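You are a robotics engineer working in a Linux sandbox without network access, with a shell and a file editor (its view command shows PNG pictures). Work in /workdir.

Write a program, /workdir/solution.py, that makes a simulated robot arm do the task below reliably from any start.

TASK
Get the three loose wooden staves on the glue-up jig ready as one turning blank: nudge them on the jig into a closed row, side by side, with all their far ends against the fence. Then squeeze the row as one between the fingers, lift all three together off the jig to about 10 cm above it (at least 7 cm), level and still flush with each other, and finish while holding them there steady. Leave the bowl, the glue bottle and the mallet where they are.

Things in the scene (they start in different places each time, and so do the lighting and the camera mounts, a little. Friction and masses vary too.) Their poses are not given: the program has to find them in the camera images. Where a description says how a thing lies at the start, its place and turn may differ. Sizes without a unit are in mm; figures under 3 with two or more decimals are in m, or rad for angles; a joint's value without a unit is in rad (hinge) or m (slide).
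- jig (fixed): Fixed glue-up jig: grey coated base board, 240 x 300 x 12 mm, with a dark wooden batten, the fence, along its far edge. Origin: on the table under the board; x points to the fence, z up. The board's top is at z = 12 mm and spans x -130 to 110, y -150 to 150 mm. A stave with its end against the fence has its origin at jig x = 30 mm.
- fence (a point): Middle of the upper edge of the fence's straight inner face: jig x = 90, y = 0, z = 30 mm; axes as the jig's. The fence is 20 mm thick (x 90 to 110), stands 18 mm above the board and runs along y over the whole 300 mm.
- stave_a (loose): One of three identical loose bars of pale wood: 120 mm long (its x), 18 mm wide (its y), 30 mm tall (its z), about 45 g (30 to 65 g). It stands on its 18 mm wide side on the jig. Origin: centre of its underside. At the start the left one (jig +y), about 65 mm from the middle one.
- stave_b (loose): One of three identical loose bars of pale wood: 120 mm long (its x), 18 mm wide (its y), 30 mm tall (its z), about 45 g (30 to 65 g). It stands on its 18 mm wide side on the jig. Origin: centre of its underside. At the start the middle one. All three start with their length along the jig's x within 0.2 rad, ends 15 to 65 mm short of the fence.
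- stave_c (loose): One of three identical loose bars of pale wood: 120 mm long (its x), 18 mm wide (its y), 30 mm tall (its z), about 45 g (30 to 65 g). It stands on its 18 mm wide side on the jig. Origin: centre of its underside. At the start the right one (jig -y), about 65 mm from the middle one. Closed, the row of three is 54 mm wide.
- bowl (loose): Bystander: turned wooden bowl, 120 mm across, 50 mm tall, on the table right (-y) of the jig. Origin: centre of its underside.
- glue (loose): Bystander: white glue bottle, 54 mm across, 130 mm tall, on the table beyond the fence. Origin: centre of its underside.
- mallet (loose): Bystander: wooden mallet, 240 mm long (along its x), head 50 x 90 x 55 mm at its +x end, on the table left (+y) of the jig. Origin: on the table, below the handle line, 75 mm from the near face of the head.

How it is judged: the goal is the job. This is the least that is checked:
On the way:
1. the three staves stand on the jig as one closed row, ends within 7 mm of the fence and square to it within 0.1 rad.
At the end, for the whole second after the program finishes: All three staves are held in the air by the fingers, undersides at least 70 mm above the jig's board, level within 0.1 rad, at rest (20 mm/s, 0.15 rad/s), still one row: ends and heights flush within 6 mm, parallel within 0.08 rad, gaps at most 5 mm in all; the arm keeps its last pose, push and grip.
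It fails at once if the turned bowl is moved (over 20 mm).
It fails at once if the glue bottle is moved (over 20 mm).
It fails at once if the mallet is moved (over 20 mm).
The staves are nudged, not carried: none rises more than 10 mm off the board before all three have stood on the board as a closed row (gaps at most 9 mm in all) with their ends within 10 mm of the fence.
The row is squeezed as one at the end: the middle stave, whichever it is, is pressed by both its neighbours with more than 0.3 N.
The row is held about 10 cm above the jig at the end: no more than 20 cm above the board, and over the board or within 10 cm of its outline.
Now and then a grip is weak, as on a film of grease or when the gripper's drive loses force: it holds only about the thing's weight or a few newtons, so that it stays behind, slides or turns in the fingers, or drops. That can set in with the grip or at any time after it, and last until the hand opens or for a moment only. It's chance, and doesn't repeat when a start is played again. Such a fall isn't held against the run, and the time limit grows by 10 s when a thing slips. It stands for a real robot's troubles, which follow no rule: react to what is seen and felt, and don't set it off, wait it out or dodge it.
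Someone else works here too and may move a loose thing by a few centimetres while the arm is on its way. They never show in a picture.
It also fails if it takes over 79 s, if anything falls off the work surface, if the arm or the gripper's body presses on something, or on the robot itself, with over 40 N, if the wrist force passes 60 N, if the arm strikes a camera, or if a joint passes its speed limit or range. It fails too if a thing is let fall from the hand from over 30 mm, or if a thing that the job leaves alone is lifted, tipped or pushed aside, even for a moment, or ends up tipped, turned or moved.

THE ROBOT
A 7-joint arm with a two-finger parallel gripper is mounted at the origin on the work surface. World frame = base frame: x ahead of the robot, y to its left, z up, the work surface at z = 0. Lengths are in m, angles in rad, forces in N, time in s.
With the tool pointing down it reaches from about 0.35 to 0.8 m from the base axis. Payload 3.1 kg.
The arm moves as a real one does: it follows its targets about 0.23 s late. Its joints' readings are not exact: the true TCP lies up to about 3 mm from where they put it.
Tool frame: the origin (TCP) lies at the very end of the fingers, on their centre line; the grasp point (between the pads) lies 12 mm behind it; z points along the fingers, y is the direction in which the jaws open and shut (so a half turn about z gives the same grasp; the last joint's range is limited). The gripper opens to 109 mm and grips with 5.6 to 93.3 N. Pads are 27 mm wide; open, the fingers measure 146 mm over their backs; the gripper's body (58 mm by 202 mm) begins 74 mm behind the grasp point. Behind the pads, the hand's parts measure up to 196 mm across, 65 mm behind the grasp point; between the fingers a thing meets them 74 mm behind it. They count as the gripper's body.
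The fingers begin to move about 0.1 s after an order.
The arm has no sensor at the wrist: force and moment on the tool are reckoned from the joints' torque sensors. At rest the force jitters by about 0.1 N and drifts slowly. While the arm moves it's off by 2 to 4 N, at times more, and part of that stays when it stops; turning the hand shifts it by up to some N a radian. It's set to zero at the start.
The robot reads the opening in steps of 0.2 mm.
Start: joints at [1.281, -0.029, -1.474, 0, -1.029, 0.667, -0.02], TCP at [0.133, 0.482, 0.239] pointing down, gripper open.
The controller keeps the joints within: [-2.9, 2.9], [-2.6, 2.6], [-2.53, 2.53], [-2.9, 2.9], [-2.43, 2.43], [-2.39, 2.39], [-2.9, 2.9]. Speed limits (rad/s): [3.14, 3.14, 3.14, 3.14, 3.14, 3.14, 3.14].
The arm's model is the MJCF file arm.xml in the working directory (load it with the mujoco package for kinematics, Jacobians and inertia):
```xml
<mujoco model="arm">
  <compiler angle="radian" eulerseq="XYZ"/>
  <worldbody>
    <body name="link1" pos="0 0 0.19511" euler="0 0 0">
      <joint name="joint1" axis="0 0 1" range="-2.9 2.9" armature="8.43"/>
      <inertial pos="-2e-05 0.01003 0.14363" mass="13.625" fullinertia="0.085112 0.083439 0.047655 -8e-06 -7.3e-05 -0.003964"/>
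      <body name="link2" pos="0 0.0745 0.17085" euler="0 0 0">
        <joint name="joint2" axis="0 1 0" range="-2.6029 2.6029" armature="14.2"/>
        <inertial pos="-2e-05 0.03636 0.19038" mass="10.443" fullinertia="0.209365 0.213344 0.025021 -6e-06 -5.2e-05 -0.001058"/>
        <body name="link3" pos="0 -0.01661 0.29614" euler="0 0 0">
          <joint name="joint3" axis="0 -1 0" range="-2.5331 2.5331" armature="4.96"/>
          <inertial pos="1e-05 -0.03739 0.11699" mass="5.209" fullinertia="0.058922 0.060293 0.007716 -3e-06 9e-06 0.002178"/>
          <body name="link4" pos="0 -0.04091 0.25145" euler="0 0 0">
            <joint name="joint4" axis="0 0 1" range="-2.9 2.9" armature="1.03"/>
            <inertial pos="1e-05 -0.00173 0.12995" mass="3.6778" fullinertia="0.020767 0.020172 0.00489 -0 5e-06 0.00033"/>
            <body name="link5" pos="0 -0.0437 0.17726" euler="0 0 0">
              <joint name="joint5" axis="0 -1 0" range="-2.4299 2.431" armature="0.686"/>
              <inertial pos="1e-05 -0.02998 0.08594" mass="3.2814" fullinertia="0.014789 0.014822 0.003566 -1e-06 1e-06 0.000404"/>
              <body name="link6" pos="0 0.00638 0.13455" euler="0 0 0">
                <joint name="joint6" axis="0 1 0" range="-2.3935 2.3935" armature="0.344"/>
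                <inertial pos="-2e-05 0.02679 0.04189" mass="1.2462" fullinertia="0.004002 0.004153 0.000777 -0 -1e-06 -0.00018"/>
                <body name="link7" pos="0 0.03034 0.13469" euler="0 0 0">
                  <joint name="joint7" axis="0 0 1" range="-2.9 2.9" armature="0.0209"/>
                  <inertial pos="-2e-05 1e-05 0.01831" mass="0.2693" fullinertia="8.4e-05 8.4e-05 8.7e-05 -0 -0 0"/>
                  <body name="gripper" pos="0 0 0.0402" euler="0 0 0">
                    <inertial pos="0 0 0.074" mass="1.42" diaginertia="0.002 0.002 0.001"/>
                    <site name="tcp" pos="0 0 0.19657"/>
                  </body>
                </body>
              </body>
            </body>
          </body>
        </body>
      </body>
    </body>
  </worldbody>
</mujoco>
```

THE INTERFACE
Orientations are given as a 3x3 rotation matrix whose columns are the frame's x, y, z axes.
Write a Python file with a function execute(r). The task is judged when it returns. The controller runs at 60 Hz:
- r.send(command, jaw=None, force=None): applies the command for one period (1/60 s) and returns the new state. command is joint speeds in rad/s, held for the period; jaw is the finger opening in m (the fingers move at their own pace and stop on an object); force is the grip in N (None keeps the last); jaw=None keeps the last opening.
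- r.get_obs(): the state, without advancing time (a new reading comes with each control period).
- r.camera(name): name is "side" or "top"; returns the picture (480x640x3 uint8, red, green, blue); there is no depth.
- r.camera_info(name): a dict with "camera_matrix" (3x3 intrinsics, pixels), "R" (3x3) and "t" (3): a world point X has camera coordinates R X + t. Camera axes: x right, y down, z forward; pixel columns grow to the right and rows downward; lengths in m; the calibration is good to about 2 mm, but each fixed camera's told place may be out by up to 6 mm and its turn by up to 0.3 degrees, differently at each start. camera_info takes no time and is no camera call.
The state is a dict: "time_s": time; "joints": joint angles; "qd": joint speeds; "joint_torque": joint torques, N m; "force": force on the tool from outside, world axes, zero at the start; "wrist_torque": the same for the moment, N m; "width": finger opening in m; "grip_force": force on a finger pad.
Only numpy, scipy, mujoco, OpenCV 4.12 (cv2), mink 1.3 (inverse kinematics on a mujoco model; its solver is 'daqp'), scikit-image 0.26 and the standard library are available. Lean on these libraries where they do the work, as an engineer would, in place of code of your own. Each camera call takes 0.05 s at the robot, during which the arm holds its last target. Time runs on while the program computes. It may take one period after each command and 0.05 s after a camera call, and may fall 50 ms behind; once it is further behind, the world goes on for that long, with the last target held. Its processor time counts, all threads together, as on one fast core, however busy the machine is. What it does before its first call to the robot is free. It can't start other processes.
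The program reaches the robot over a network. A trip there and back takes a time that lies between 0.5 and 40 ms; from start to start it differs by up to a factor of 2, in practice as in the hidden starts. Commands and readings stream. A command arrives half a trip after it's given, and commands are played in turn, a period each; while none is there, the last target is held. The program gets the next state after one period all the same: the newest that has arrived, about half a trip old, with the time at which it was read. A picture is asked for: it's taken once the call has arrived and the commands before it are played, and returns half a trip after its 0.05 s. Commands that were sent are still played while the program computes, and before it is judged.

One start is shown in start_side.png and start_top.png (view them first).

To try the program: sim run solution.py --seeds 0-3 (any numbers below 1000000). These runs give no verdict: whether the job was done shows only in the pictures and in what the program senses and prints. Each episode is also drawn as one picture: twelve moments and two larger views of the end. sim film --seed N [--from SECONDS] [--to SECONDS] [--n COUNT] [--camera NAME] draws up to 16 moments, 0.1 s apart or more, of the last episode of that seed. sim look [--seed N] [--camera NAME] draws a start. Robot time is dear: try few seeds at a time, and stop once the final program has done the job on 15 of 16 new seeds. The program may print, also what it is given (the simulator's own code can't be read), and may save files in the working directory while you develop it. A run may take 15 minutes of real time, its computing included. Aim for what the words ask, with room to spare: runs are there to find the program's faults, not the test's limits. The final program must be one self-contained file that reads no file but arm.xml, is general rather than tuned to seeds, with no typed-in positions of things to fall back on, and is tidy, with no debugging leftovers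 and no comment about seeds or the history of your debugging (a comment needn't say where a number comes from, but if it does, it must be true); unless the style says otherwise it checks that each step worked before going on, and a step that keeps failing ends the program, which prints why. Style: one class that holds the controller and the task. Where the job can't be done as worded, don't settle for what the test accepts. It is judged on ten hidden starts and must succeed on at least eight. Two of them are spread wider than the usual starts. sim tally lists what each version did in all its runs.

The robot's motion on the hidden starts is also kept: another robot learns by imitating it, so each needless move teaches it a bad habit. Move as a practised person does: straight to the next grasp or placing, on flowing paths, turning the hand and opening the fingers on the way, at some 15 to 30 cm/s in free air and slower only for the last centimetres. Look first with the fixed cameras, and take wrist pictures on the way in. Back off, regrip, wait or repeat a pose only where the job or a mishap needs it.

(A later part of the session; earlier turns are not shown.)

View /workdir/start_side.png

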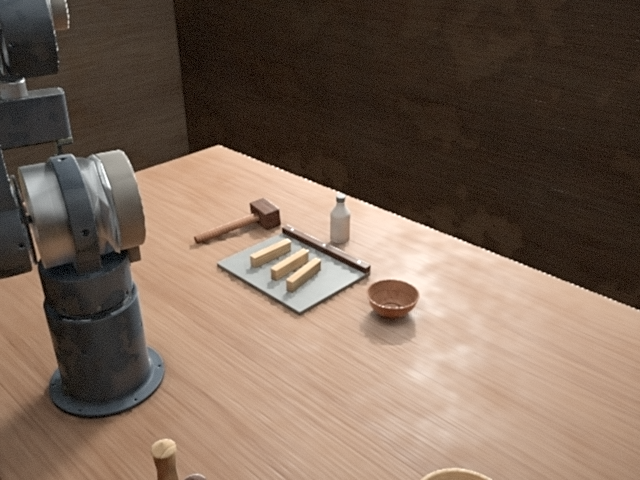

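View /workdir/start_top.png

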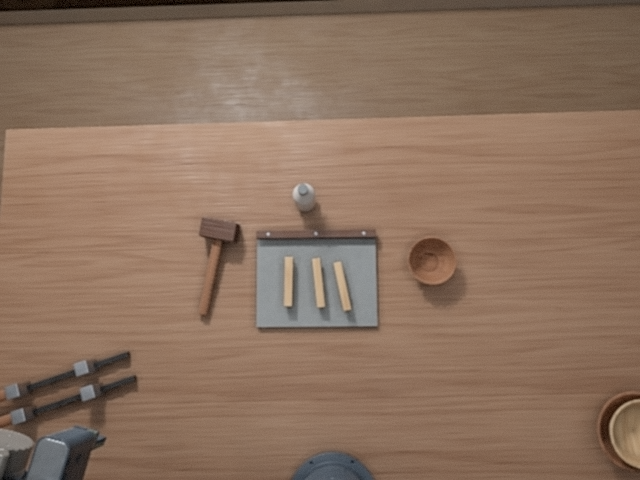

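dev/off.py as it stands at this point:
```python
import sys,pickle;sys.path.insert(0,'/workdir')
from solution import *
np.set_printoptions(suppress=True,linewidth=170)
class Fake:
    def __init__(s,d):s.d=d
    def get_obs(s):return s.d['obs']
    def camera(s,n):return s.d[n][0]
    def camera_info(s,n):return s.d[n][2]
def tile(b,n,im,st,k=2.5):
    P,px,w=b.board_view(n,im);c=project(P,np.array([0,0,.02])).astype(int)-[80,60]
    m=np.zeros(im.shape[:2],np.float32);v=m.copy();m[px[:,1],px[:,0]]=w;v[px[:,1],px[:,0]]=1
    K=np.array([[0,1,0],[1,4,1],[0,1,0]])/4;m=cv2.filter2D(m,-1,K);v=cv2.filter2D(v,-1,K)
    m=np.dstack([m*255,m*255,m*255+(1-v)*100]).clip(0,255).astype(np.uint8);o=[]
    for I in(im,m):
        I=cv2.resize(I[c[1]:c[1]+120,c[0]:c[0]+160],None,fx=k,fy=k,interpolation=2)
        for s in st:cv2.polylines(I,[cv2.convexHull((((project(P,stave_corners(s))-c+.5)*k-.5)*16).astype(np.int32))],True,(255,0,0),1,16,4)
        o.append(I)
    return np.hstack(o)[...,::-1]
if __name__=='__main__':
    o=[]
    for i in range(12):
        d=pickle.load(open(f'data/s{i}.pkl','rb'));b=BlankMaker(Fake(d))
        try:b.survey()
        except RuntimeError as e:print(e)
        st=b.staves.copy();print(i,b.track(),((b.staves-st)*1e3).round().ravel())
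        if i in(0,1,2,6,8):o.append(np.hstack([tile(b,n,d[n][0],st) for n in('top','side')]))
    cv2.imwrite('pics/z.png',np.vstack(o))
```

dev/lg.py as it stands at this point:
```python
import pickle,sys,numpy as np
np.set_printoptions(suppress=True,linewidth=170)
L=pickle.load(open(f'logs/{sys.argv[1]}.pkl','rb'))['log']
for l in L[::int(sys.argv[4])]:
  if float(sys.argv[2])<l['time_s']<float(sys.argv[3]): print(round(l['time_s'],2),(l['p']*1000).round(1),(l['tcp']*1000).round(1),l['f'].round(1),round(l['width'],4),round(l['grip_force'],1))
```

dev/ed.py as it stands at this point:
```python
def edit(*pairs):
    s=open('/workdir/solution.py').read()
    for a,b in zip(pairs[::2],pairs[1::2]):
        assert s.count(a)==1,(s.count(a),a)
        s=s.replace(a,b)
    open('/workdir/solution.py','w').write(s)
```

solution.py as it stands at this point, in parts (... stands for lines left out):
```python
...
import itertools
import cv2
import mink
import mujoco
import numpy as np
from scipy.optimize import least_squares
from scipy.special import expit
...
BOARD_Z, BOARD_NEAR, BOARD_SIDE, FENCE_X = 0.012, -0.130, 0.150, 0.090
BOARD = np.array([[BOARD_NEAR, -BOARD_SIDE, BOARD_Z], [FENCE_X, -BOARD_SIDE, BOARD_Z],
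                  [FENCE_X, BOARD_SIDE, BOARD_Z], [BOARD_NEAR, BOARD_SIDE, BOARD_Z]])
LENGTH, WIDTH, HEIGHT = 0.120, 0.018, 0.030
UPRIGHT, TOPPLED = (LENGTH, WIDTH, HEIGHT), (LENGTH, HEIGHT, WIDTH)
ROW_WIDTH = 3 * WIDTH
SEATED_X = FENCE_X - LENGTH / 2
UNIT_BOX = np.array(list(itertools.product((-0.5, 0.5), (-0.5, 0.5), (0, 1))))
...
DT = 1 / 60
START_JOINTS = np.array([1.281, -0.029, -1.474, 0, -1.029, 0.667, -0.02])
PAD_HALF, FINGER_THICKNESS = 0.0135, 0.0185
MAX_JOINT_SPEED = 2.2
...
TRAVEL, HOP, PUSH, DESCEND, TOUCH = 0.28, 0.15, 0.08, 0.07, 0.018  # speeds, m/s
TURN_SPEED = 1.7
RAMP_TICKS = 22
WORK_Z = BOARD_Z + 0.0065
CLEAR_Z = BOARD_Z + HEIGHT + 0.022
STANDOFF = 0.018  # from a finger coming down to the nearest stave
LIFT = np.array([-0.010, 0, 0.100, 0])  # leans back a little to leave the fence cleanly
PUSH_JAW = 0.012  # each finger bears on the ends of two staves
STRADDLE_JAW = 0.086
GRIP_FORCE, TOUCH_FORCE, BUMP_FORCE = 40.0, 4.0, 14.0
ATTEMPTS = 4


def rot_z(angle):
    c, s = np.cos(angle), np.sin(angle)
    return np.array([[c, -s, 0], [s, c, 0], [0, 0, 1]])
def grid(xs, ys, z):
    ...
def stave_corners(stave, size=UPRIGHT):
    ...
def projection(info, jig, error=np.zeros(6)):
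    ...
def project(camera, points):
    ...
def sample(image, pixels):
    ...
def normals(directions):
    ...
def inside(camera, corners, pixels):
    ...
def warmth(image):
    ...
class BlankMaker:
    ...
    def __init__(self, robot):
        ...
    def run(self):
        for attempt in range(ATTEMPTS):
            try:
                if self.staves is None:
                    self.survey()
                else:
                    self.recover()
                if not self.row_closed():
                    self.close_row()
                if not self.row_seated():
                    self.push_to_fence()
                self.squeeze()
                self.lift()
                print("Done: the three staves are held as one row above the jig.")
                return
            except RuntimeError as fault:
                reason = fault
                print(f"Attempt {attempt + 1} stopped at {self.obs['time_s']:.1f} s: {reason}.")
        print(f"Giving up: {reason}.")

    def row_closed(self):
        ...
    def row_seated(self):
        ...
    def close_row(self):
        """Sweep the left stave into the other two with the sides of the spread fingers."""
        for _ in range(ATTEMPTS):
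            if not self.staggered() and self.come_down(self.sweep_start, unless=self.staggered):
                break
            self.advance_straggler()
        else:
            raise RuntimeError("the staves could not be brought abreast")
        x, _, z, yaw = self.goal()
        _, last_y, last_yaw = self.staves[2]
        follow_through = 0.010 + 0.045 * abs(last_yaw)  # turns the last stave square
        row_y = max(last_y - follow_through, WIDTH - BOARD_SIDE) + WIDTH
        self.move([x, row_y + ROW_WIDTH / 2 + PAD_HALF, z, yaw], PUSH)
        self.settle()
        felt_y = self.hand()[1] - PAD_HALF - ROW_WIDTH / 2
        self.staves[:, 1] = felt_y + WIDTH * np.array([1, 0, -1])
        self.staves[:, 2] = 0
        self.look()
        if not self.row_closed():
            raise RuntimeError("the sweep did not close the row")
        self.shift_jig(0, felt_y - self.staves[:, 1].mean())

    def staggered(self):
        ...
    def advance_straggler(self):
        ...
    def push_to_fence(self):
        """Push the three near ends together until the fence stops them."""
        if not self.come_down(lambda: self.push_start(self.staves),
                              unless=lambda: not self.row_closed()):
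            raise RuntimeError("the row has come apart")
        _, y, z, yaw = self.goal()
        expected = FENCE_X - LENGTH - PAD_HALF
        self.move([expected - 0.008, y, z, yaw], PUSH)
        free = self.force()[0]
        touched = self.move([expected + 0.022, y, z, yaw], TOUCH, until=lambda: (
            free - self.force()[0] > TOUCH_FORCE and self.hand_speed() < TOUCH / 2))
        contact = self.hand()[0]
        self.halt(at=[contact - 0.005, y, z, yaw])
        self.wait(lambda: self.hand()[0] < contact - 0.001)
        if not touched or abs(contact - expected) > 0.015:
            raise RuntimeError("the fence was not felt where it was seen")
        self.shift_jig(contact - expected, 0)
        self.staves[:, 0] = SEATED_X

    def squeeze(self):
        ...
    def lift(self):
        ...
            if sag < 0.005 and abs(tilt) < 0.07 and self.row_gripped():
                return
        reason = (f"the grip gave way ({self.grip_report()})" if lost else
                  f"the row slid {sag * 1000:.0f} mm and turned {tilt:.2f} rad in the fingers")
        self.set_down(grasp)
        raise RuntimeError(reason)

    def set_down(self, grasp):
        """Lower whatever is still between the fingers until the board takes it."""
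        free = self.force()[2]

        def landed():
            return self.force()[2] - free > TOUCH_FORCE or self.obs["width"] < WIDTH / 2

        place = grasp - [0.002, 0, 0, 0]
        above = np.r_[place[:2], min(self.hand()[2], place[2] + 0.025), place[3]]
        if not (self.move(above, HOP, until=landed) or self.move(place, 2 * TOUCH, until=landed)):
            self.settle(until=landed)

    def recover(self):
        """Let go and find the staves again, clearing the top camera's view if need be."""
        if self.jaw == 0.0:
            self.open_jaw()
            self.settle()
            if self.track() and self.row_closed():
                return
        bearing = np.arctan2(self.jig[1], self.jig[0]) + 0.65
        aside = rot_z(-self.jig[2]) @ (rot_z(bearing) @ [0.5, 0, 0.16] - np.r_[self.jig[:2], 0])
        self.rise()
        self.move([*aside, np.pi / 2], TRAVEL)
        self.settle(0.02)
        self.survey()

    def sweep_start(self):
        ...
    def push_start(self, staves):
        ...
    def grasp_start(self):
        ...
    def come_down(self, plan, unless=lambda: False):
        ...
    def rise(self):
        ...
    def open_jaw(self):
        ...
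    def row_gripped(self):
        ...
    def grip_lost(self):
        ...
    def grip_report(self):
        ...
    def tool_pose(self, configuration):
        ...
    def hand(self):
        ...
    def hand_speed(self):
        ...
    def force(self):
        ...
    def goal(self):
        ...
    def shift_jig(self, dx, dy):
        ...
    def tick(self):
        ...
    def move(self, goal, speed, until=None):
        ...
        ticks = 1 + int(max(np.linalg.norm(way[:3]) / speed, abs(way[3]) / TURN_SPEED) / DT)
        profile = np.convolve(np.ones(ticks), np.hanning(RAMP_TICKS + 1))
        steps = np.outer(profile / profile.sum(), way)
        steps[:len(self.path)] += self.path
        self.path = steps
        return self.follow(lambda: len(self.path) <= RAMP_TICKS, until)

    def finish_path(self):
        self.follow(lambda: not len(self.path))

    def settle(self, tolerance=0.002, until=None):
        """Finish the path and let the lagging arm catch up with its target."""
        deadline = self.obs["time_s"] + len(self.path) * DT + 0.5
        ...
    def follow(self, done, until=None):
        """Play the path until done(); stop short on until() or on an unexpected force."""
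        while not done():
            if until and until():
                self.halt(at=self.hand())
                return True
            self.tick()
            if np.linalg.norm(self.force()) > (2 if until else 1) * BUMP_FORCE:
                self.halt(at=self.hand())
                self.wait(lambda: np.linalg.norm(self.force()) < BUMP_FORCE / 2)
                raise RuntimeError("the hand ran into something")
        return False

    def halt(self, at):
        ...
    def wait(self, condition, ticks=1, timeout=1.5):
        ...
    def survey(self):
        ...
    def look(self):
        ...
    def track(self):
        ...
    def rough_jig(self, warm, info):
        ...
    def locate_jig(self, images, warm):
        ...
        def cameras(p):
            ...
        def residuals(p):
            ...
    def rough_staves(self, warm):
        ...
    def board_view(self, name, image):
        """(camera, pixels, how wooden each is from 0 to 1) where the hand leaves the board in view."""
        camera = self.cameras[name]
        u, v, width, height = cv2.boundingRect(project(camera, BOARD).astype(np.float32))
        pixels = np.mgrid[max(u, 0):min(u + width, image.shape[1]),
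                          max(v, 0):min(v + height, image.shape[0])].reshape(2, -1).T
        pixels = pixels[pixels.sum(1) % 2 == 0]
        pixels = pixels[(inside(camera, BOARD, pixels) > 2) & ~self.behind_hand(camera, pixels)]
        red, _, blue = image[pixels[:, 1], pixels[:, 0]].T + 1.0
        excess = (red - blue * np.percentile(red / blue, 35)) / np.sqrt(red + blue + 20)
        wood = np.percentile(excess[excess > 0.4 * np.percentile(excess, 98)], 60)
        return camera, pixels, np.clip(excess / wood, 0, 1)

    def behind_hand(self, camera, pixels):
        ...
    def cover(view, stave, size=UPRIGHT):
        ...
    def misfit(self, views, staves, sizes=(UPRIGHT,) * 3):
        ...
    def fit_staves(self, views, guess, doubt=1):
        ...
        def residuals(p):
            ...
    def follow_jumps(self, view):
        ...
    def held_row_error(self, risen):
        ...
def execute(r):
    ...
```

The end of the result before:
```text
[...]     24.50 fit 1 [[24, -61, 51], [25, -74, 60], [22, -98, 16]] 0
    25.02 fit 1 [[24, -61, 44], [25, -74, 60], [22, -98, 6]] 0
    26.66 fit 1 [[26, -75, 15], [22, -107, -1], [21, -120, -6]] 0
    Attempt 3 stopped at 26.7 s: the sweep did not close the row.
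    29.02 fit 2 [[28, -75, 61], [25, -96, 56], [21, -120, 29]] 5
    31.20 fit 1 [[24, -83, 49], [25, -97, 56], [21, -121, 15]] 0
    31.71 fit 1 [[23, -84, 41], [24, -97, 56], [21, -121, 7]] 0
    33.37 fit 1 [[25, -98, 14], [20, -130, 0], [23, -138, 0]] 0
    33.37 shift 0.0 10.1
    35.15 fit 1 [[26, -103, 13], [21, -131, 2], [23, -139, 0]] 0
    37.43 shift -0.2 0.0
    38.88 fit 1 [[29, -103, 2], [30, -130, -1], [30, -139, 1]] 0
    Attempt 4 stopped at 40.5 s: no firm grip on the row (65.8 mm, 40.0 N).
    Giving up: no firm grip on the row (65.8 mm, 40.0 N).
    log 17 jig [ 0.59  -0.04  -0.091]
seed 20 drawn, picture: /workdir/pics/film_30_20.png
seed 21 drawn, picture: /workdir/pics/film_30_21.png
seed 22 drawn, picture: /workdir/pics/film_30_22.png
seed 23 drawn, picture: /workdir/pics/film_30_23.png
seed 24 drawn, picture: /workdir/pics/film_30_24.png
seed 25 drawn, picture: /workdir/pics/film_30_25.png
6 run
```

```bash
cd /workdir; cat > dev/t2.py <<'E'
from off import *
def load(n,k=None):
    D=pickle.load(open(f'logs/{n}.pkl','rb'));e=D['ev']
    d={c:(e[i]['im'],0,D['info'][c]) for i,c in enumerate(('top','side'))};d['obs']=e[0]['obs']
    b=BlankMaker(Fake(d));b.survey();return b,d,D
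if __name__=='__main__':
  b,d,D=load(12);o=[np.hstack([tile(b,n,d[n][0],b.staves) for n in('top','side')])]
  for n in(13,14,15,17):
    b,d,D=load(n);k=[i for i,e in enumerate(D['ev']) if e['n']=='top'][1]
    o.append(np.hstack([tile(b,e['n'],e['im'],[]) for e in D['ev'][k:k+2]]))
  cv2.imwrite('pics/z.png',np.vstack(o))
E
python dev/t2.py; python dev/lg.py 14 13.1 13.8 2; sim tally
```

View /workdir/pics/z.png

```text
13.13 [ 22.  -66.3  99.    0. ] [ 26.3 -65.8  64.5   0.8] [ 2.1 -0.7 -1.8] 0.0538 40.0
13.17 [ 22.3 -66.2  96.4   0.1] [ 25.7 -65.7  69.2   0.9] [ 2.9 -0.3 -0.8] 0.0543 0.0
13.2 [ 23.5 -66.1  86.5   0.4] [ 25.2 -65.6  73.9   1.1] [ 3.9 -1.2  0. ] 0.0547 0.0
13.23 [ 24.8 -65.9  76.5   0.6] [ 24.8 -65.6  78.7   1.1] [ 3.  -0.5  0.5] 0.0549 0.0
13.27 [ 26.  -65.8  66.1   0.9] [ 24.7 -65.8  83.4   1. ] [ 1.1 -0.6  1.8] 0.0549 0.0
13.3 [ 26.1 -65.8  65.    0.8] [ 25.7 -66.   87.3   1. ] [ 1.5 -0.7  2.4] 0.0549 0.0
13.33 [ 26.3 -65.9  67.6   0.8] [ 27.6 -66.3  89.5   1.1] [ 2.3 -0.5  4.7] 0.0549 0.0
13.37 [ 26.4 -66.   74.6   0.9] [ 29.3 -66.5  89.    1.1] [ 4.  -0.1  4.4] 0.0536 0.0
13.4 [ 26.5 -66.1  81.7   0.9] [ 29.5 -66.5  85.9   1. ] [ 5.2 -1.   3.1] 0.0495 0.0
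13.43 [ 26.7 -66.2  88.7   1. ] [ 27.7 -66.3  81.2   0.8] [ 4.3 -1.2  2. ] 0.044 0.0
13.47 [ 26.7 -66.2  88.7   1. ] [ 24.8 -65.9  76.4   0.7] [ 3.6 -0.7 -1.4] 0.044 0.0
13.5 [ 26.7 -66.2  88.7   1. ] [ 21.4 -65.4  73.1   0.6] [ 2.1 -0.1 -2.4] 0.0482 0.0
13.53 [ 26.7 -66.2  88.7   1. ] [ 19.3 -65.1  72.1   0.7] [ 0.2 -0.2 -2.9] 0.0536 0.0
13.57 [ 26.7 -66.2  88.7   1. ] [ 19.3 -65.1  73.4   0.7] [-0.4  0.  -1.9] 0.0595 0.0
13.6 [ 26.7 -66.2  88.7   1. ] [ 21.3 -65.4  76.1   0.8] [ 0.7 -0.9  0. ] 0.0661 0.0
13.63 [ 26.7 -66.2  88.7   1. ] [ 24.1 -65.8  79.4   0.9] [ 4.  -0.8  1.4] 0.0726 0.0
13.67 [ 26.7 -66.2  88.7   1. ] [ 26.3 -66.1  82.5   0.9] [ 4.1 -0.7  1.9] 0.0789 0.0
13.7 [ 26.7 -66.2  88.7   1. ] [ 27.5 -66.3  84.9   0.9] [ 4.9 -1.1  2.1] 0.0824 0.0
13.73 [ 26.7 -66.2  88.7   1. ] [ 27.8 -66.3  86.4   0.9] [ 4.8 -1.8  1.6] 0.0841 0.0
13.77 [ 26.7 -66.2  88.7   1. ] [ 27.4 -66.2  87.2   0.9] [ 3.7 -1.2  0.8] 0.0852 0.0
version 1, dev/grab.py: 2 runs, on seeds 0-1; peak wrist force 0 N, highest fall 0 mm, largest shift of a thing to be left alone 0 mm
version 2, dev/grab.py: 10 runs, on seeds 2-11; peak wrist force 0 N, highest fall 0 mm, largest shift of a thing to be left alone 0 mm
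version 3, dev/probe.py: 1 runs, on seeds 3; peak wrist force 12 N, highest fall 0 mm, largest shift of a thing to be left alone 0 mm
version 4, dev/fing.py: 1 runs, on seeds 4; peak wrist force 2 N, highest fall 0 mm, largest shift of a thing to be left alone 0 mm
version 5, dev/run.py: 2 runs, on seeds 0-1; peak wrist force 13 N, highest fall 0 mm, largest shift of a thing to be left alone 0 mm
version 6, dev/run.py: 8 runs, on seeds 1-8; peak wrist force 16 N, highest fall 0 mm, largest shift of a thing to be left alone 0 mm
version 7, dev/inj.py: 6 runs, on seeds 20-25; peak wrist force 14 N, highest fall 61 mm, largest shift of a thing to be left alone 0 mm
The program as it stands hasn't run.
```

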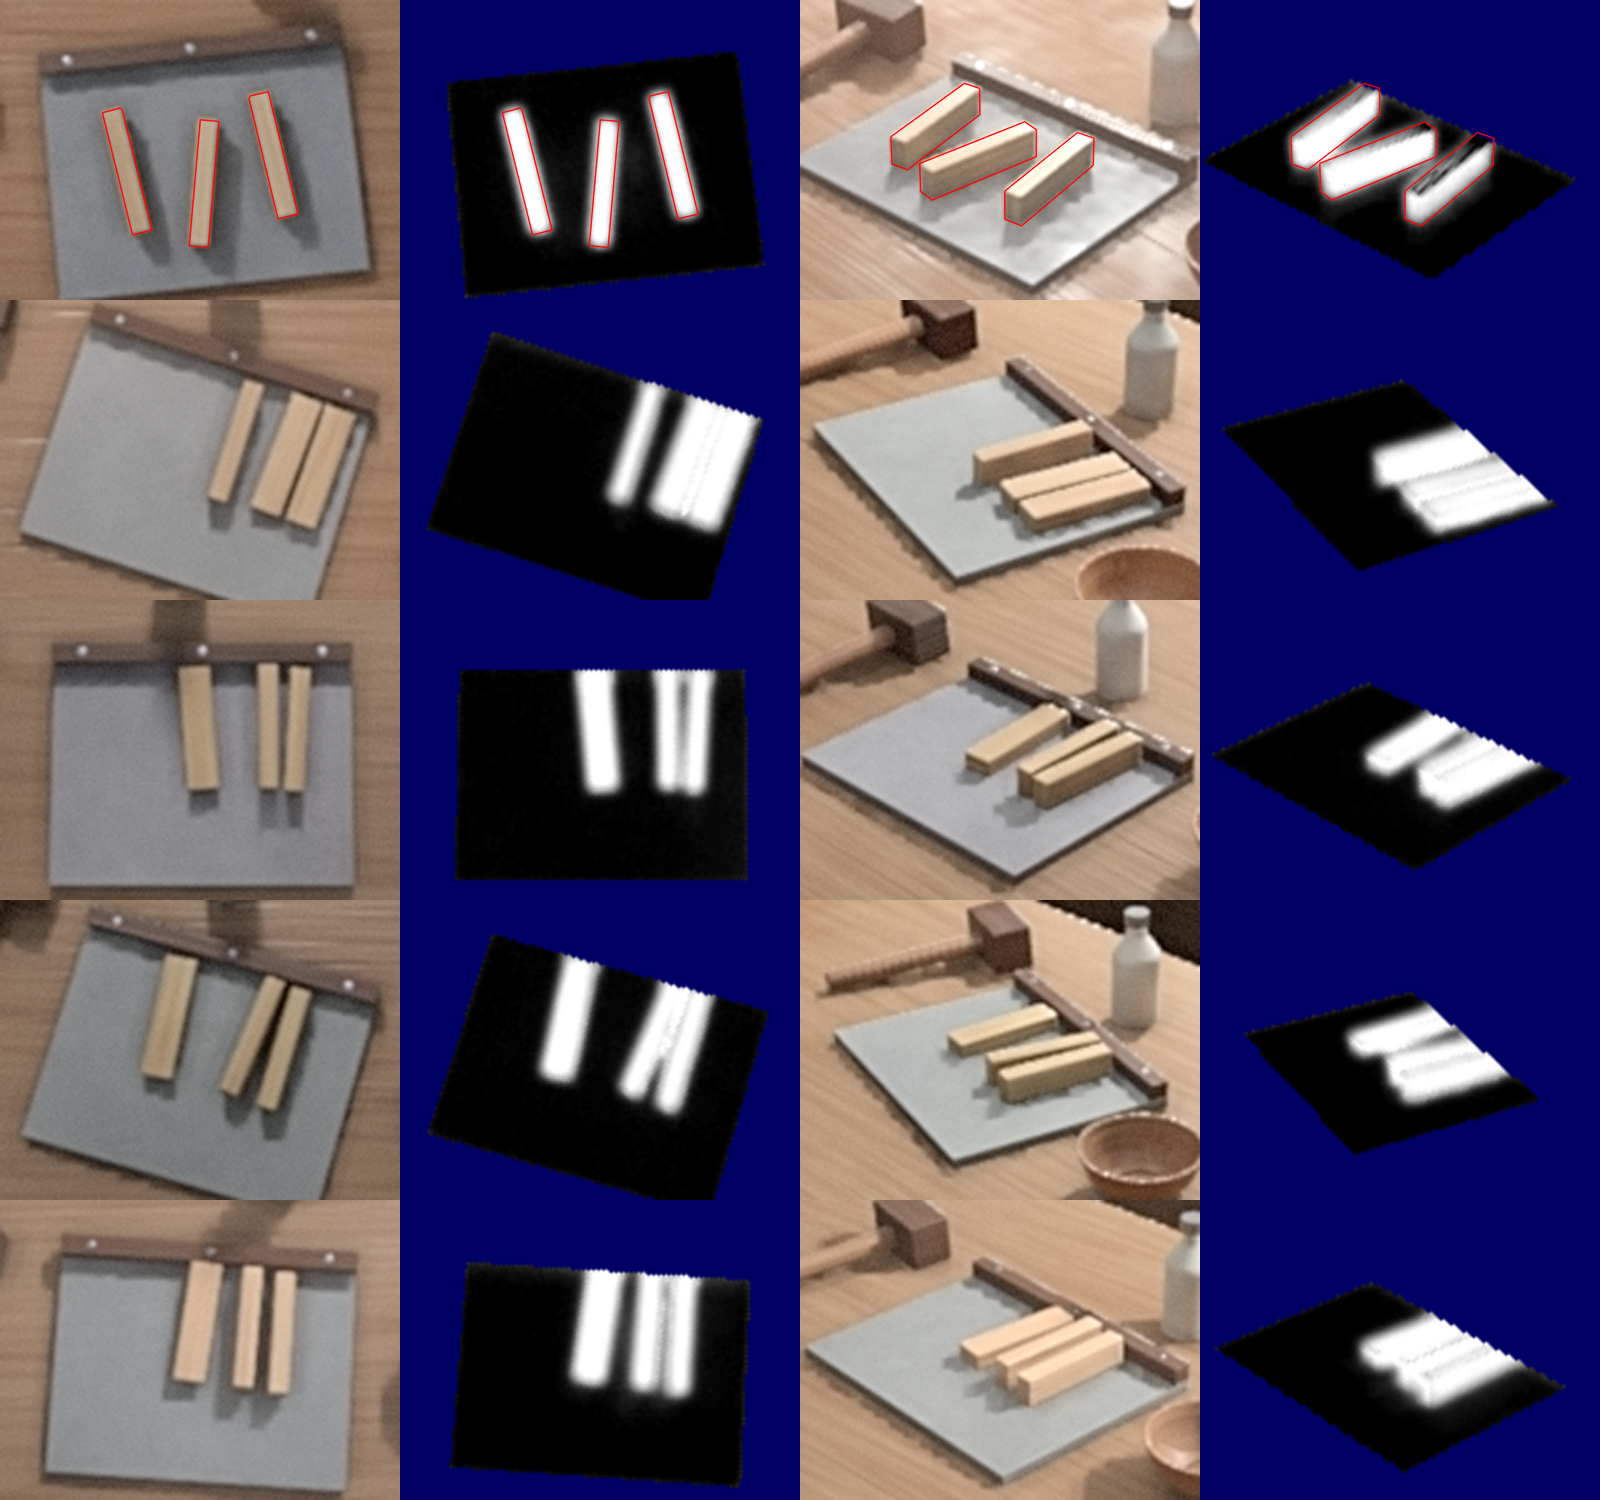

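```bash
cd /workdir; PYTHONPATH=dev python - <<'E'
from ed import edit
s=open('solution.py').read()
old_set=s[s.index('    def set_down('):s.index('    def recover(')]
edit(old_set,'''    def set_down(self, grasp):
        """Lower whatever is still between the fingers until the board takes it."""
        def empty():
            return self.obs["width"] < WIDTH / 2

        self.finish_path()
        if self.obs["width"] < ROW_WIDTH - 0.002:
            self.wait(lambda: empty() or self.obs["grip_force"] > GRIP_FORCE / 2, ticks=3)
        place = grasp - [0.002, 0, 0, 0]
        above = np.r_[place[:2], min(self.goal()[2], place[2] + 0.025), place[3]]
        if not self.move(above, HOP, until=empty):
            self.touch(place, 2 * TOUCH, unless=empty)

''',
'''        free = self.force()[0]
        touched = self.move([expected + 0.022, y, z, yaw], TOUCH, until=lambda: (
            free - self.force()[0] > TOUCH_FORCE and self.hand_speed() < TOUCH / 2))
''','''        touched = self.touch([expected + 0.020, y, z, yaw], TOUCH)
''',
'''    def finish_path(''','''    def touch(self, goal, speed, unless=lambda: False):
        """Creep towards goal and stay where something stops the hand; False if nothing does."""
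        way, free = goal - self.goal(), self.force()
        way /= np.linalg.norm(way)

        def stopped():
            resisted = (free - self.force()) @ way > TOUCH_FORCE
            left_behind = (self.target - self.hand()) @ way > 0.001
            return unless() or (resisted and left_behind and self.hand_speed() < TOUCH / 2)

        touched = self.move(goal, speed, until=stopped) or self.settle(until=stopped)
        if touched:
            self.halt(at=self.hand())
        return touched

    def finish_path(''',
'''                self.halt(at=self.hand())
                return True''','''                self.path = np.linspace(self.path[:1].sum(0), 0, 8)
                return True''',
'"""Play the path until done(); stop short on until() or on an unexpected force."""','"""Play the path until done(); brake on until(), give way to an unexpected force."""',
'''        pixels = pixels[pixels.sum(1) % 2 == 0]
''','''        glare = image[pixels[:, 1], pixels[:, 0], 0] > 245  # burnt-out pixels have no colour
        pixels = pixels[(pixels.sum(1) % 2 == 0) & ~glare]
''',
'= 40.0, 4.0, 14.0','= 25.0, 4.0, 14.0',
'''        if not self.row_closed():
            raise RuntimeError("the sweep did not close the row")
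        self.shift_jig(0, felt_y - self.staves[:, 1].mean())''','''        offset = felt_y - self.staves[:, 1].mean()
        if not self.row_closed() or abs(offset) > 0.013:
            raise RuntimeError("the sweep did not close the row")
        self.shift_jig(0, offset)''')
E
cat solution.py dev/wrap.py > dev/run.py; (sim run dev/run.py --seeds 22;  sim run dev/run.py --seeds 30-41) > logs/a.txt; grep -v -e drawn -e printed logs/a.txt | sed 's/peaks.*: {/{/'
```

```text
seed 22: stopped at 9.23 s: the program stopped with an error, or used up its computing time (9.23 s, 0.11 s of it while the program computed)
  {'wrist_N': 1.86, 'joint_speed': 0.47}
    Traceback (most recent call last):
      File "/workdir/dev/run.py", line 645, in execute
        try: s.run()
             ~~~~~^^
      File "/workdir/dev/run.py", line 133, in run
        self.push_to_fence()
        ~~~~~~~~~~~~~~~~~~^^
      File "/workdir/dev/run.py", line 196, in push_to_fence
        touched = self.touch([expected + 0.020, y, z, yaw], TOUCH)
      File "/workdir/dev/run.py", line 390, in touch
        touched = self.move(goal, speed, until=stopped) or self.settle(until=stopped)
                  ~~~~~~~~~^^^^^^^^^^^^^^^^^^^^^^^^^^^^
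      File "/workdir/dev/run.py", line 378, in move
        return self.follow(lambda: len(self.path) <= RAMP_TICKS, until)
               ~~~~~~~~~~~^^^^^^^^^^^^^^^^^^^^^^^^^^^^^^^^^^^^^^^^^^^^^
      File "/workdir/dev/run.py", line 408, in follow
        if until and until():
                     ~~~~~^^
      File "/workdir/dev/run.py", line 386, in stopped
        resisted = (free - self.force()) @ way > TOUCH_FORCE
                   ~~~~~~~~~~~~~~~~~~~~~~^~~~~
    ValueError: matmul: Input operand 1 has a mismatch in its core dimension 0, with gufunc signature (n?,k),(k,m?)->(n?,m?) (size 4 is different from 3)
     0.00 fit 2 [[-11, 73, 148], [-30, 1, -185], [-11, -68, 127]] 0
     2.67 fit 1 [[-13, 71, 159], [-31, 0, -191], [-10, -67, 130]] 0
     5.80 fit 1 [[-12, -48, 2], [-31, -65, 6], [-12, -84, 6]] 0
     5.80 shift 0.0 2.6
     7.58 fit 1 [[-13, -49, 3], [-31, -66, 14], [-14, -86, 15]] 0
    log 19 jig [ 0.463 -0.018  0.106]
1 run
seed 30: stopped at 9.27 s: the program stopped with an error, or used up its computing time (9.27 s, 0.12 s of it while the program computed)
  {'wrist_N': 1.87, 'joint_speed': 0.48}
    Traceback (most recent call last):
      File "/workdir/dev/run.py", line 645, in execute
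        try: s.run()
             ~~~~~^^
      File "/workdir/dev/run.py", line 133, in run
        self.push_to_fence()
        ~~~~~~~~~~~~~~~~~~^^
      File "/workdir/dev/run.py", line 196, in push_to_fence
        touched = self.touch([expected + 0.020, y, z, yaw], TOUCH)
      File "/workdir/dev/run.py", line 390, in touch
        touched = self.move(goal, speed, until=stopped) or self.settle(until=stopped)
                  ~~~~~~~~~^^^^^^^^^^^^^^^^^^^^^^^^^^^^
      File "/workdir/dev/run.py", line 378, in move
        return self.follow(lambda: len(self.path) <= RAMP_TICKS, until)
               ~~~~~~~~~~~^^^^^^^^^^^^^^^^^^^^^^^^^^^^^^^^^^^^^^^^^^^^^
      File "/workdir/dev/run.py", line 408, in follow
        if until and until():
                     ~~~~~^^
      File "/workdir/dev/run.py", line 386, in stopped
        resisted = (free - self.force()) @ way > TOUCH_FORCE
                   ~~~~~~~~~~~~~~~~~~~~~~^~~~~
    ValueError: matmul: Input operand 1 has a mismatch in its core dimension 0, with gufunc signature (n?,k),(k,m?)->(n?,m?) (size 4 is different from 3)
     0.00 fit 2 [[4, 72, -163], [-14, 3, 63], [10, -66, 102]] 0
     3.01 fit 1 [[5, 73, -161], [-13, 4, 65], [11, -64, 101]] 0
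     6.09 fit 1 [[5, -40, -2], [-11, -58, -4], [10, -77, 5]] 0
     6.09 shift 0.0 -0.6
     7.88 fit 1 [[5, -41, 0], [-11, -59, -4], [10, -77, 6]] 0
    log 23 jig [ 0.544 -0.069  0.067]
seed 31: stopped at 9.36 s: the program stopped with an error, or used up its computing time (9.36 s, 0.11 s of it while the program computed)
  {'wrist_N': 1.82, 'joint_speed': 0.48}
    Traceback (most recent call last):
      File "/workdir/dev/run.py", line 645, in execute
        try: s.run()
             ~~~~~^^
      File "/workdir/dev/run.py", line 133, in run
        self.push_to_fence()
        ~~~~~~~~~~~~~~~~~~^^
      File "/workdir/dev/run.py", line 196, in push_to_fence
        touched = self.touch([expected + 0.020, y, z, yaw], TOUCH)
      File "/workdir/dev/run.py", line 390, in touch
        touched = self.move(goal, speed, until=stopped) or self.settle(until=stopped)
                  ~~~~~~~~~^^^^^^^^^^^^^^^^^^^^^^^^^^^^
      File "/workdir/dev/run.py", line 378, in move
        return self.follow(lambda: len(self.path) <= RAMP_TICKS, until)
               ~~~~~~~~~~~^^^^^^^^^^^^^^^^^^^^^^^^^^^^^^^^^^^^^^^^^^^^^
      File "/workdir/dev/run.py", line 408, in follow
        if until and until():
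                     ~~~~~^^
      File "/workdir/dev/run.py", line 386, in stopped
        resisted = (free - self.force()) @ way > TOUCH_FORCE
                   ~~~~~~~~~~~~~~~~~~~~~~^~~~~
    ValueError: matmul: Input operand 1 has a mismatch in its core dimension 0, with gufunc signature (n?,k),(k,m?)->(n?,m?) (size 4 is different from 3)
     0.00 fit 2 [[-1, 56, -132], [13, -4, 187], [0, -70, -155]] 0
     3.48 fit 1 [[0, 57, -136], [14, -2, 192], [1, -68, -156]] 0
     6.36 fit 1 [[1, -50, 3], [13, -65, 0], [1, -83, 0]] 0
     6.36 shift 0.0 0.6
     8.12 fit 1 [[1, -50, 7], [12, -65, 0], [1, -83, 0]] 0
    log 20 jig [ 0.549 -0.207 -0.018]
seed 32: stopped at 8.28 s: the program stopped with an error, or used up its computing time (8.28 s, 0.12 s of it while the program computed)
  {'wrist_N': 1.88, 'joint_speed': 0.53}
    Traceback (most recent call last):
      File "/workdir/dev/run.py", line 645, in execute
        try: s.run()
             ~~~~~^^
      File "/workdir/dev/run.py", line 133, in run
        self.push_to_fence()
        ~~~~~~~~~~~~~~~~~~^^
      File "/workdir/dev/run.py", line 196, in push_to_fence
        touched = self.touch([expected + 0.020, y, z, yaw], TOUCH)
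      File "/workdir/dev/run.py", line 390, in touch
        touched = self.move(goal, speed, until=stopped) or self.settle(until=stopped)
                  ~~~~~~~~~^^^^^^^^^^^^^^^^^^^^^^^^^^^^
      File "/workdir/dev/run.py", line 378, in move
        return self.follow(lambda: len(self.path) <= RAMP_TICKS, until)
               ~~~~~~~~~~~^^^^^^^^^^^^^^^^^^^^^^^^^^^^^^^^^^^^^^^^^^^^^
      File "/workdir/dev/run.py", line 408, in follow
        if until and until():
                     ~~~~~^^
      File "/workdir/dev/run.py", line 386, in stopped
        resisted = (free - self.force()) @ way > TOUCH_FORCE
                   ~~~~~~~~~~~~~~~~~~~~~~^~~~~
    ValueError: matmul: Input operand 1 has a mismatch in its core dimension 0, with gufunc signature (n?,k),(k,m?)->(n?,m?) (size 4 is different from 3)
     0.00 fit 2 [[0, 75, 73], [6, 0, 15], [-5, -57, 29]] 0
     2.38 fit 1 [[1, 76, 76], [8, 2, 13], [-2, -51, 35]] 0
     5.22 fit 1 [[0, -23, -1], [6, -42, 7], [-3, -52, 10]] 0
     5.22 shift 0.0 -4.3
     6.99 fit 1 [[1, -21, 7], [5, -41, 11], [-4, -52, 10]] 0
    log 21 jig [ 0.438  0.117 -0.124]
seed 33: stopped at 9.18 s: the program stopped with an error, or used up its computing time (9.18 s, 0.12 s of it while the program computed)
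  {'wrist_N': 1.84, 'joint_speed': 0.5}
    Traceback (most recent call last):
      File "/workdir/dev/run.py", line 645, in execute
        try: s.run()
             ~~~~~^^
      File "/workdir/dev/run.py", line 133, in run
        self.push_to_fence()
        ~~~~~~~~~~~~~~~~~~^^
      File "/workdir/dev/run.py", line 196, in push_to_fence
        touched = self.touch([expected + 0.020, y, z, yaw], TOUCH)
      File "/workdir/dev/run.py", line 390, in touch
        touched = self.move(goal, speed, until=stopped) or self.settle(until=stopped)
                  ~~~~~~~~~^^^^^^^^^^^^^^^^^^^^^^^^^^^^
      File "/workdir/dev/run.py", line 378, in move
        return self.follow(lambda: len(self.path) <= RAMP_TICKS, until)
               ~~~~~~~~~~~^^^^^^^^^^^^^^^^^^^^^^^^^^^^^^^^^^^^^^^^^^^^^
      File "/workdir/dev/run.py", line 408, in follow
        if until and until():
                     ~~~~~^^
      File "/workdir/dev/run.py", line 386, in stopped
        resisted = (free - self.force()) @ way > TOUCH_FORCE
                   ~~~~~~~~~~~~~~~~~~~~~~^~~~~
    ValueError: matmul: Input operand 1 has a mismatch in its core dimension 0, with gufunc signature (n?,k),(k,m?)->(n?,m?) (size 4 is different from 3)
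     0.00 fit 2 [[-6, 62, 19], [-24, 0, -184], [-28, -68, 122]] 0
     2.93 fit 1 [[-7, 59, 20], [-25, -1, -191], [-27, -67, 128]] 0
     5.81 fit 1 [[-7, -49, 7], [-23, -63, 2], [-28, -83, 11]] 0
     5.81 shift 0.0 2.4
     7.59 fit 1 [[-7, -49, 10], [-21, -65, 10], [-29, -85, 16]] 0
    log 22 jig [ 0.507 -0.036 -0.174]
seed 34: stopped at 8.97 s: the program stopped with an error, or used up its computing time (8.97 s, 0.1 s of it while the program computed)
  {'wrist_N': 1.87, 'joint_speed': 0.5}
    Traceback (most recent call last):
      File "/workdir/dev/run.py", line 645, in execute
        try: s.run()
             ~~~~~^^
      File "/workdir/dev/run.py", line 133, in run
        self.push_to_fence()
        ~~~~~~~~~~~~~~~~~~^^
      File "/workdir/dev/run.py", line 196, in push_to_fence
        touched = self.touch([expected + 0.020, y, z, yaw], TOUCH)
      File "/workdir/dev/run.py", line 390, in touch
        touched = self.move(goal, speed, until=stopped) or self.settle(until=stopped)
                  ~~~~~~~~~^^^^^^^^^^^^^^^^^^^^^^^^^^^^
      File "/workdir/dev/run.py", line 378, in move
        return self.follow(lambda: len(self.path) <= RAMP_TICKS, until)
               ~~~~~~~~~~~^^^^^^^^^^^^^^^^^^^^^^^^^^^^^^^^^^^^^^^^^^^^^
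      File "/workdir/dev/run.py", line 408, in follow
        if until and until():
                     ~~~~~^^
      File "/workdir/dev/run.py", line 386, in stopped
        resisted = (free - self.force()) @ way > TOUCH_FORCE
                   ~~~~~~~~~~~~~~~~~~~~~~^~~~~
    ValueError: matmul: Input operand 1 has a mismatch in its core dimension 0, with gufunc signature (n?,k),(k,m?)->(n?,m?) (size 4 is different from 3)
     0.00 fit 2 [[-10, 71, 162], [-8, 9, 72], [3, -70, 203]] 0
     2.71 fit 1 [[-10, 70, 161], [-8, 9, 70], [4, -69, 206]] 0
     5.84 fit 1 [[-10, -53, 3], [-8, -69, 3], [3, -89, 3]] 0
     5.84 shift 0.0 2.3
     7.61 fit 1 [[-10, -55, 9], [-9, -70, 6], [3, -91, 8]] 0
    log 24 jig [0.562 0.072 0.105]
seed 35: stopped at 9.37 s: the program stopped with an error, or used up its computing time (9.37 s, 0.11 s of it while the program computed)
  {'wrist_N': 1.84, 'joint_speed': 0.48}
    Traceback (most recent call last):
      File "/workdir/dev/run.py", line 645, in execute
        try: s.run()
             ~~~~~^^
      File "/workdir/dev/run.py", line 133, in run
        self.push_to_fence()
        ~~~~~~~~~~~~~~~~~~^^
      File "/workdir/dev/run.py", line 196, in push_to_fence
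        touched = self.touch([expected + 0.020, y, z, yaw], TOUCH)
      File "/workdir/dev/run.py", line 390, in touch
        touched = self.move(goal, speed, until=stopped) or self.settle(until=stopped)
                  ~~~~~~~~~^^^^^^^^^^^^^^^^^^^^^^^^^^^^
      File "/workdir/dev/run.py", line 378, in move
        return self.follow(lambda: len(self.path) <= RAMP_TICKS, until)
               ~~~~~~~~~~~^^^^^^^^^^^^^^^^^^^^^^^^^^^^^^^^^^^^^^^^^^^^^
      File "/workdir/dev/run.py", line 408, in follow
        if until and until():
                     ~~~~~^^
      File "/workdir/dev/run.py", line 386, in stopped
        resisted = (free - self.force()) @ way > TOUCH_FORCE
                   ~~~~~~~~~~~~~~~~~~~~~~^~~~~
    ValueError: matmul: Input operand 1 has a mismatch in its core dimension 0, with gufunc signature (n?,k),(k,m?)->(n?,m?) (size 4 is different from 3)
     0.00 fit 2 [[-27, 56, 169], [5, 8, -145], [14, -67, -185]] 0
     3.09 fit 1 [[-27, 57, 159], [5, 9, -146], [14, -66, -184]] 0
     6.03 fit 1 [[-27, -47, 0], [5, -64, -1], [14, -81, -1]] 0
     6.03 shift 0.0 -0.7
     7.80 fit 1 [[-26, -47, 1], [5, -64, 0], [14, -82, -4]] 0
    log 26 jig [ 0.617 -0.048  0.313]
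seed 36: stopped at 8.79 s: the program stopped with an error, or used up its computing time (8.79 s, 0.11 s of it while the program computed)
  {'wrist_N': 1.86, 'joint_speed': 0.5}
    Traceback (most recent call last):
      File "/workdir/dev/run.py", line 645, in execute
        try: s.run()
             ~~~~~^^
      File "/workdir/dev/run.py", line 133, in run
        self.push_to_fence()
        ~~~~~~~~~~~~~~~~~~^^
      File "/workdir/dev/run.py", line 196, in push_to_fence
        touched = self.touch([expected + 0.020, y, z, yaw], TOUCH)
      File "/workdir/dev/run.py", line 390, in touch
        touched = self.move(goal, speed, until=stopped) or self.settle(until=stopped)
                  ~~~~~~~~~^^^^^^^^^^^^^^^^^^^^^^^^^^^^
      File "/workdir/dev/run.py", line 378, in move
        return self.follow(lambda: len(self.path) <= RAMP_TICKS, until)
               ~~~~~~~~~~~^^^^^^^^^^^^^^^^^^^^^^^^^^^^^^^^^^^^^^^^^^^^^
      File "/workdir/dev/run.py", line 408, in follow
        if until and until():
                     ~~~~~^^
      File "/workdir/dev/run.py", line 386, in stopped
        resisted = (free - self.force()) @ way > TOUCH_FORCE
                   ~~~~~~~~~~~~~~~~~~~~~~^~~~~
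    ValueError: matmul: Input operand 1 has a mismatch in its core dimension 0, with gufunc signature (n?,k),(k,m?)->(n?,m?) (size 4 is different from 3)
     0.00 fit 2 [[0, 66, 149], [-20, -6, -46], [-3, -57, -84]] 0
     2.75 fit 1 [[0, 66, 156], [-19, -4, -47], [0, -52, -88]] 0
     5.55 fit 1 [[1, -30, -1], [-19, -47, 2], [0, -64, 2]] 0
     5.55 shift 0.0 0.6
     7.32 fit 1 [[1, -30, 3], [-19, -48, 8], [0, -65, 1]] 0
    log 25 jig [ 0.494  0.001 -0.066]
seed 37: stopped at 9.32 s: the program stopped with an error, or used up its computing time (9.32 s, 0.11 s of it while the program computed)
  {'wrist_N': 1.86, 'joint_speed': 0.48}
    Traceback (most recent call last):
      File "/workdir/dev/run.py", line 645, in execute
        try: s.run()
             ~~~~~^^
      File "/workdir/dev/run.py", line 133, in run
        self.push_to_fence()
        ~~~~~~~~~~~~~~~~~~^^
      File "/workdir/dev/run.py", line 196, in push_to_fence
        touched = self.touch([expected + 0.020, y, z, yaw], TOUCH)
      File "/workdir/dev/run.py", line 390, in touch
        touched = self.move(goal, speed, until=stopped) or self.settle(until=stopped)
                  ~~~~~~~~~^^^^^^^^^^^^^^^^^^^^^^^^^^^^
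      File "/workdir/dev/run.py", line 378, in move
        return self.follow(lambda: len(self.path) <= RAMP_TICKS, until)
               ~~~~~~~~~~~^^^^^^^^^^^^^^^^^^^^^^^^^^^^^^^^^^^^^^^^^^^^^
      File "/workdir/dev/run.py", line 408, in follow
        if until and until():
                     ~~~~~^^
      File "/workdir/dev/run.py", line 386, in stopped
        resisted = (free - self.force()) @ way > TOUCH_FORCE
                   ~~~~~~~~~~~~~~~~~~~~~~^~~~~
    ValueError: matmul: Input operand 1 has a mismatch in its core dimension 0, with gufunc signature (n?,k),(k,m?)->(n?,m?) (size 4 is different from 3)
     0.00 fit 2 [[-18, 63, -170], [-24, -8, 89], [-21, -72, -114]] 0
     3.00 fit 1 [[-19, 62, -165], [-24, -8, 93], [-20, -70, -114]] 0
     6.03 fit 1 [[-19, -49, 2], [-24, -66, 2], [-21, -82, 4]] 0
     6.03 shift 0.0 -0.0
     7.80 fit 1 [[-18, -49, 12], [-24, -66, 4], [-22, -83, 7]] 0
    log 27 jig [ 0.554 -0.077  0.147]
seed 38: stopped at 8.87 s: the program stopped with an error, or used up its computing time (8.87 s, 0.09 s of it while the program computed)
  {'wrist_N': 1.83, 'joint_speed': 0.47}
    Traceback (most recent call last):
      File "/workdir/dev/run.py", line 645, in execute
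        try: s.run()
             ~~~~~^^
      File "/workdir/dev/run.py", line 133, in run
        self.push_to_fence()
        ~~~~~~~~~~~~~~~~~~^^
      File "/workdir/dev/run.py", line 196, in push_to_fence
        touched = self.touch([expected + 0.020, y, z, yaw], TOUCH)
      File "/workdir/dev/run.py", line 390, in touch
        touched = self.move(goal, speed, until=stopped) or self.settle(until=stopped)
                  ~~~~~~~~~^^^^^^^^^^^^^^^^^^^^^^^^^^^^
      File "/workdir/dev/run.py", line 378, in move
        return self.follow(lambda: len(self.path) <= RAMP_TICKS, until)
               ~~~~~~~~~~~^^^^^^^^^^^^^^^^^^^^^^^^^^^^^^^^^^^^^^^^^^^^^
      File "/workdir/dev/run.py", line 408, in follow
        if until and until():
                     ~~~~~^^
      File "/workdir/dev/run.py", line 386, in stopped
        resisted = (free - self.force()) @ way > TOUCH_FORCE
                   ~~~~~~~~~~~~~~~~~~~~~~^~~~~
    ValueError: matmul: Input operand 1 has a mismatch in its core dimension 0, with gufunc signature (n?,k),(k,m?)->(n?,m?) (size 4 is different from 3)
     0.00 fit 2 [[12, 57, -1], [-12, 1, -184], [2, -61, 2]] 0
     3.02 fit 1 [[11, 57, -8], [-12, 1, -195], [1, -60, -1]] 0
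     5.68 fit 1 [[11, -31, -3], [-12, -51, -2], [0, -70, -2]] 0
     5.68 shift 0.0 -0.1
     7.47 fit 1 [[11, -32, -3], [-12, -51, -1], [0, -70, -3]] 0
    log 28 jig [ 0.48  -0.106  0.092]
seed 39: stopped at 8.83 s: the program stopped with an error, or used up its computing time (8.83 s, 0.1 s of it while the program computed)
  {'wrist_N': 1.89, 'joint_speed': 0.52}
    Traceback (most recent call last):
      File "/workdir/dev/run.py", line 645, in execute
        try: s.run()
             ~~~~~^^
      File "/workdir/dev/run.py", line 133, in run
        self.push_to_fence()
        ~~~~~~~~~~~~~~~~~~^^
      File "/workdir/dev/run.py", line 196, in push_to_fence
        touched = self.touch([expected + 0.020, y, z, yaw], TOUCH)
      File "/workdir/dev/run.py", line 390, in touch
        touched = self.move(goal, speed, until=stopped) or self.settle(until=stopped)
                  ~~~~~~~~~^^^^^^^^^^^^^^^^^^^^^^^^^^^^
      File "/workdir/dev/run.py", line 378, in move
        return self.follow(lambda: len(self.path) <= RAMP_TICKS, until)
               ~~~~~~~~~~~^^^^^^^^^^^^^^^^^^^^^^^^^^^^^^^^^^^^^^^^^^^^^
      File "/workdir/dev/run.py", line 408, in follow
        if until and until():
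                     ~~~~~^^
      File "/workdir/dev/run.py", line 386, in stopped
        resisted = (free - self.force()) @ way > TOUCH_FORCE
                   ~~~~~~~~~~~~~~~~~~~~~~^~~~~
    ValueError: matmul: Input operand 1 has a mismatch in its core dimension 0, with gufunc signature (n?,k),(k,m?)->(n?,m?) (size 4 is different from 3)
     0.00 fit 2 [[-5, 71, -110], [12, 4, 66], [-23, -69, -5]] 0
     2.63 fit 1 [[-5, 71, -116], [12, 5, 70], [-21, -66, -1]] 0
     5.57 fit 1 [[-5, -42, 5], [12, -56, 1], [-21, -74, 4]] 0
     5.57 shift 0.0 0.9
     7.34 fit 1 [[-3, -41, 13], [12, -56, 1], [-20, -75, 11]] 0
    log 29 jig [ 0.508  0.079 -0.133]
seed 40: stopped at 9.07 s: the program stopped with an error, or used up its computing time (9.07 s, 0.12 s of it while the program computed)
  {'wrist_N': 1.87, 'joint_speed': 0.52}
    Traceback (most recent call last):
      File "/workdir/dev/run.py", line 645, in execute
        try: s.run()
             ~~~~~^^
      File "/workdir/dev/run.py", line 133, in run
        self.push_to_fence()
        ~~~~~~~~~~~~~~~~~~^^
      File "/workdir/dev/run.py", line 196, in push_to_fence
        touched = self.touch([expected + 0.020, y, z, yaw], TOUCH)
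      File "/workdir/dev/run.py", line 390, in touch
        touched = self.move(goal, speed, until=stopped) or self.settle(until=stopped)
                  ~~~~~~~~~^^^^^^^^^^^^^^^^^^^^^^^^^^^^
      File "/workdir/dev/run.py", line 378, in move
        return self.follow(lambda: len(self.path) <= RAMP_TICKS, until)
               ~~~~~~~~~~~^^^^^^^^^^^^^^^^^^^^^^^^^^^^^^^^^^^^^^^^^^^^^
      File "/workdir/dev/run.py", line 408, in follow
        if until and until():
                     ~~~~~^^
      File "/workdir/dev/run.py", line 386, in stopped
        resisted = (free - self.force()) @ way > TOUCH_FORCE
                   ~~~~~~~~~~~~~~~~~~~~~~^~~~~
    ValueError: matmul: Input operand 1 has a mismatch in its core dimension 0, with gufunc signature (n?,k),(k,m?)->(n?,m?) (size 4 is different from 3)
     0.00 fit 2 [[-1, 72, -67], [-5, 4, -162], [-4, -73, -68]] 0
     2.96 fit 1 [[-1, 69, -73], [-6, 1, -169], [-2, -69, -75]] 0
     5.98 fit 1 [[-1, -49, 7], [-3, -81, 0], [-6, -86, -4]] 0
     5.98 shift 0.0 9.1
     7.76 fit 1 [[0, -53, 9], [-2, -82, -5], [-6, -88, -2]] 0
    log 31 jig [ 0.535  0.004 -0.309]
seed 41: stopped at 9.03 s: the program stopped with an error, or used up its computing time (9.03 s, 0.1 s of it while the program computed)
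  {'wrist_N': 1.88, 'joint_speed': 0.49}
    Traceback (most recent call last):
      File "/workdir/dev/run.py", line 645, in execute
        try: s.run()
             ~~~~~^^
      File "/workdir/dev/run.py", line 133, in run
        self.push_to_fence()
        ~~~~~~~~~~~~~~~~~~^^
      File "/workdir/dev/run.py", line 196, in push_to_fence
        touched = self.touch([expected + 0.020, y, z, yaw], TOUCH)
      File "/workdir/dev/run.py", line 390, in touch
        touched = self.move(goal, speed, until=stopped) or self.settle(until=stopped)
                  ~~~~~~~~~^^^^^^^^^^^^^^^^^^^^^^^^^^^^
      File "/workdir/dev/run.py", line 378, in move
        return self.follow(lambda: len(self.path) <= RAMP_TICKS, until)
               ~~~~~~~~~~~^^^^^^^^^^^^^^^^^^^^^^^^^^^^^^^^^^^^^^^^^^^^^
      File "/workdir/dev/run.py", line 408, in follow
        if until and until():
                     ~~~~~^^
      File "/workdir/dev/run.py", line 386, in stopped
        resisted = (free - self.force()) @ way > TOUCH_FORCE
                   ~~~~~~~~~~~~~~~~~~~~~~^~~~~
    ValueError: matmul: Input operand 1 has a mismatch in its core dimension 0, with gufunc signature (n?,k),(k,m?)->(n?,m?) (size 4 is different from 3)
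     0.00 fit 2 [[8, 63, 27], [-17, 3, 148], [-17, -66, 191]] 0
     2.95 fit 1 [[8, 63, 31], [-16, 4, 151], [-15, -64, 197]] 0
     5.83 fit 1 [[8, -45, 0], [-16, -63, -1], [-15, -79, 3]] 0
     5.83 shift 0.0 -0.8
     7.60 fit 1 [[8, -44, 5], [-15, -63, -1], [-16, -80, 1]] 0
    log 30 jig [0.608 0.02  0.228]
12 run
```

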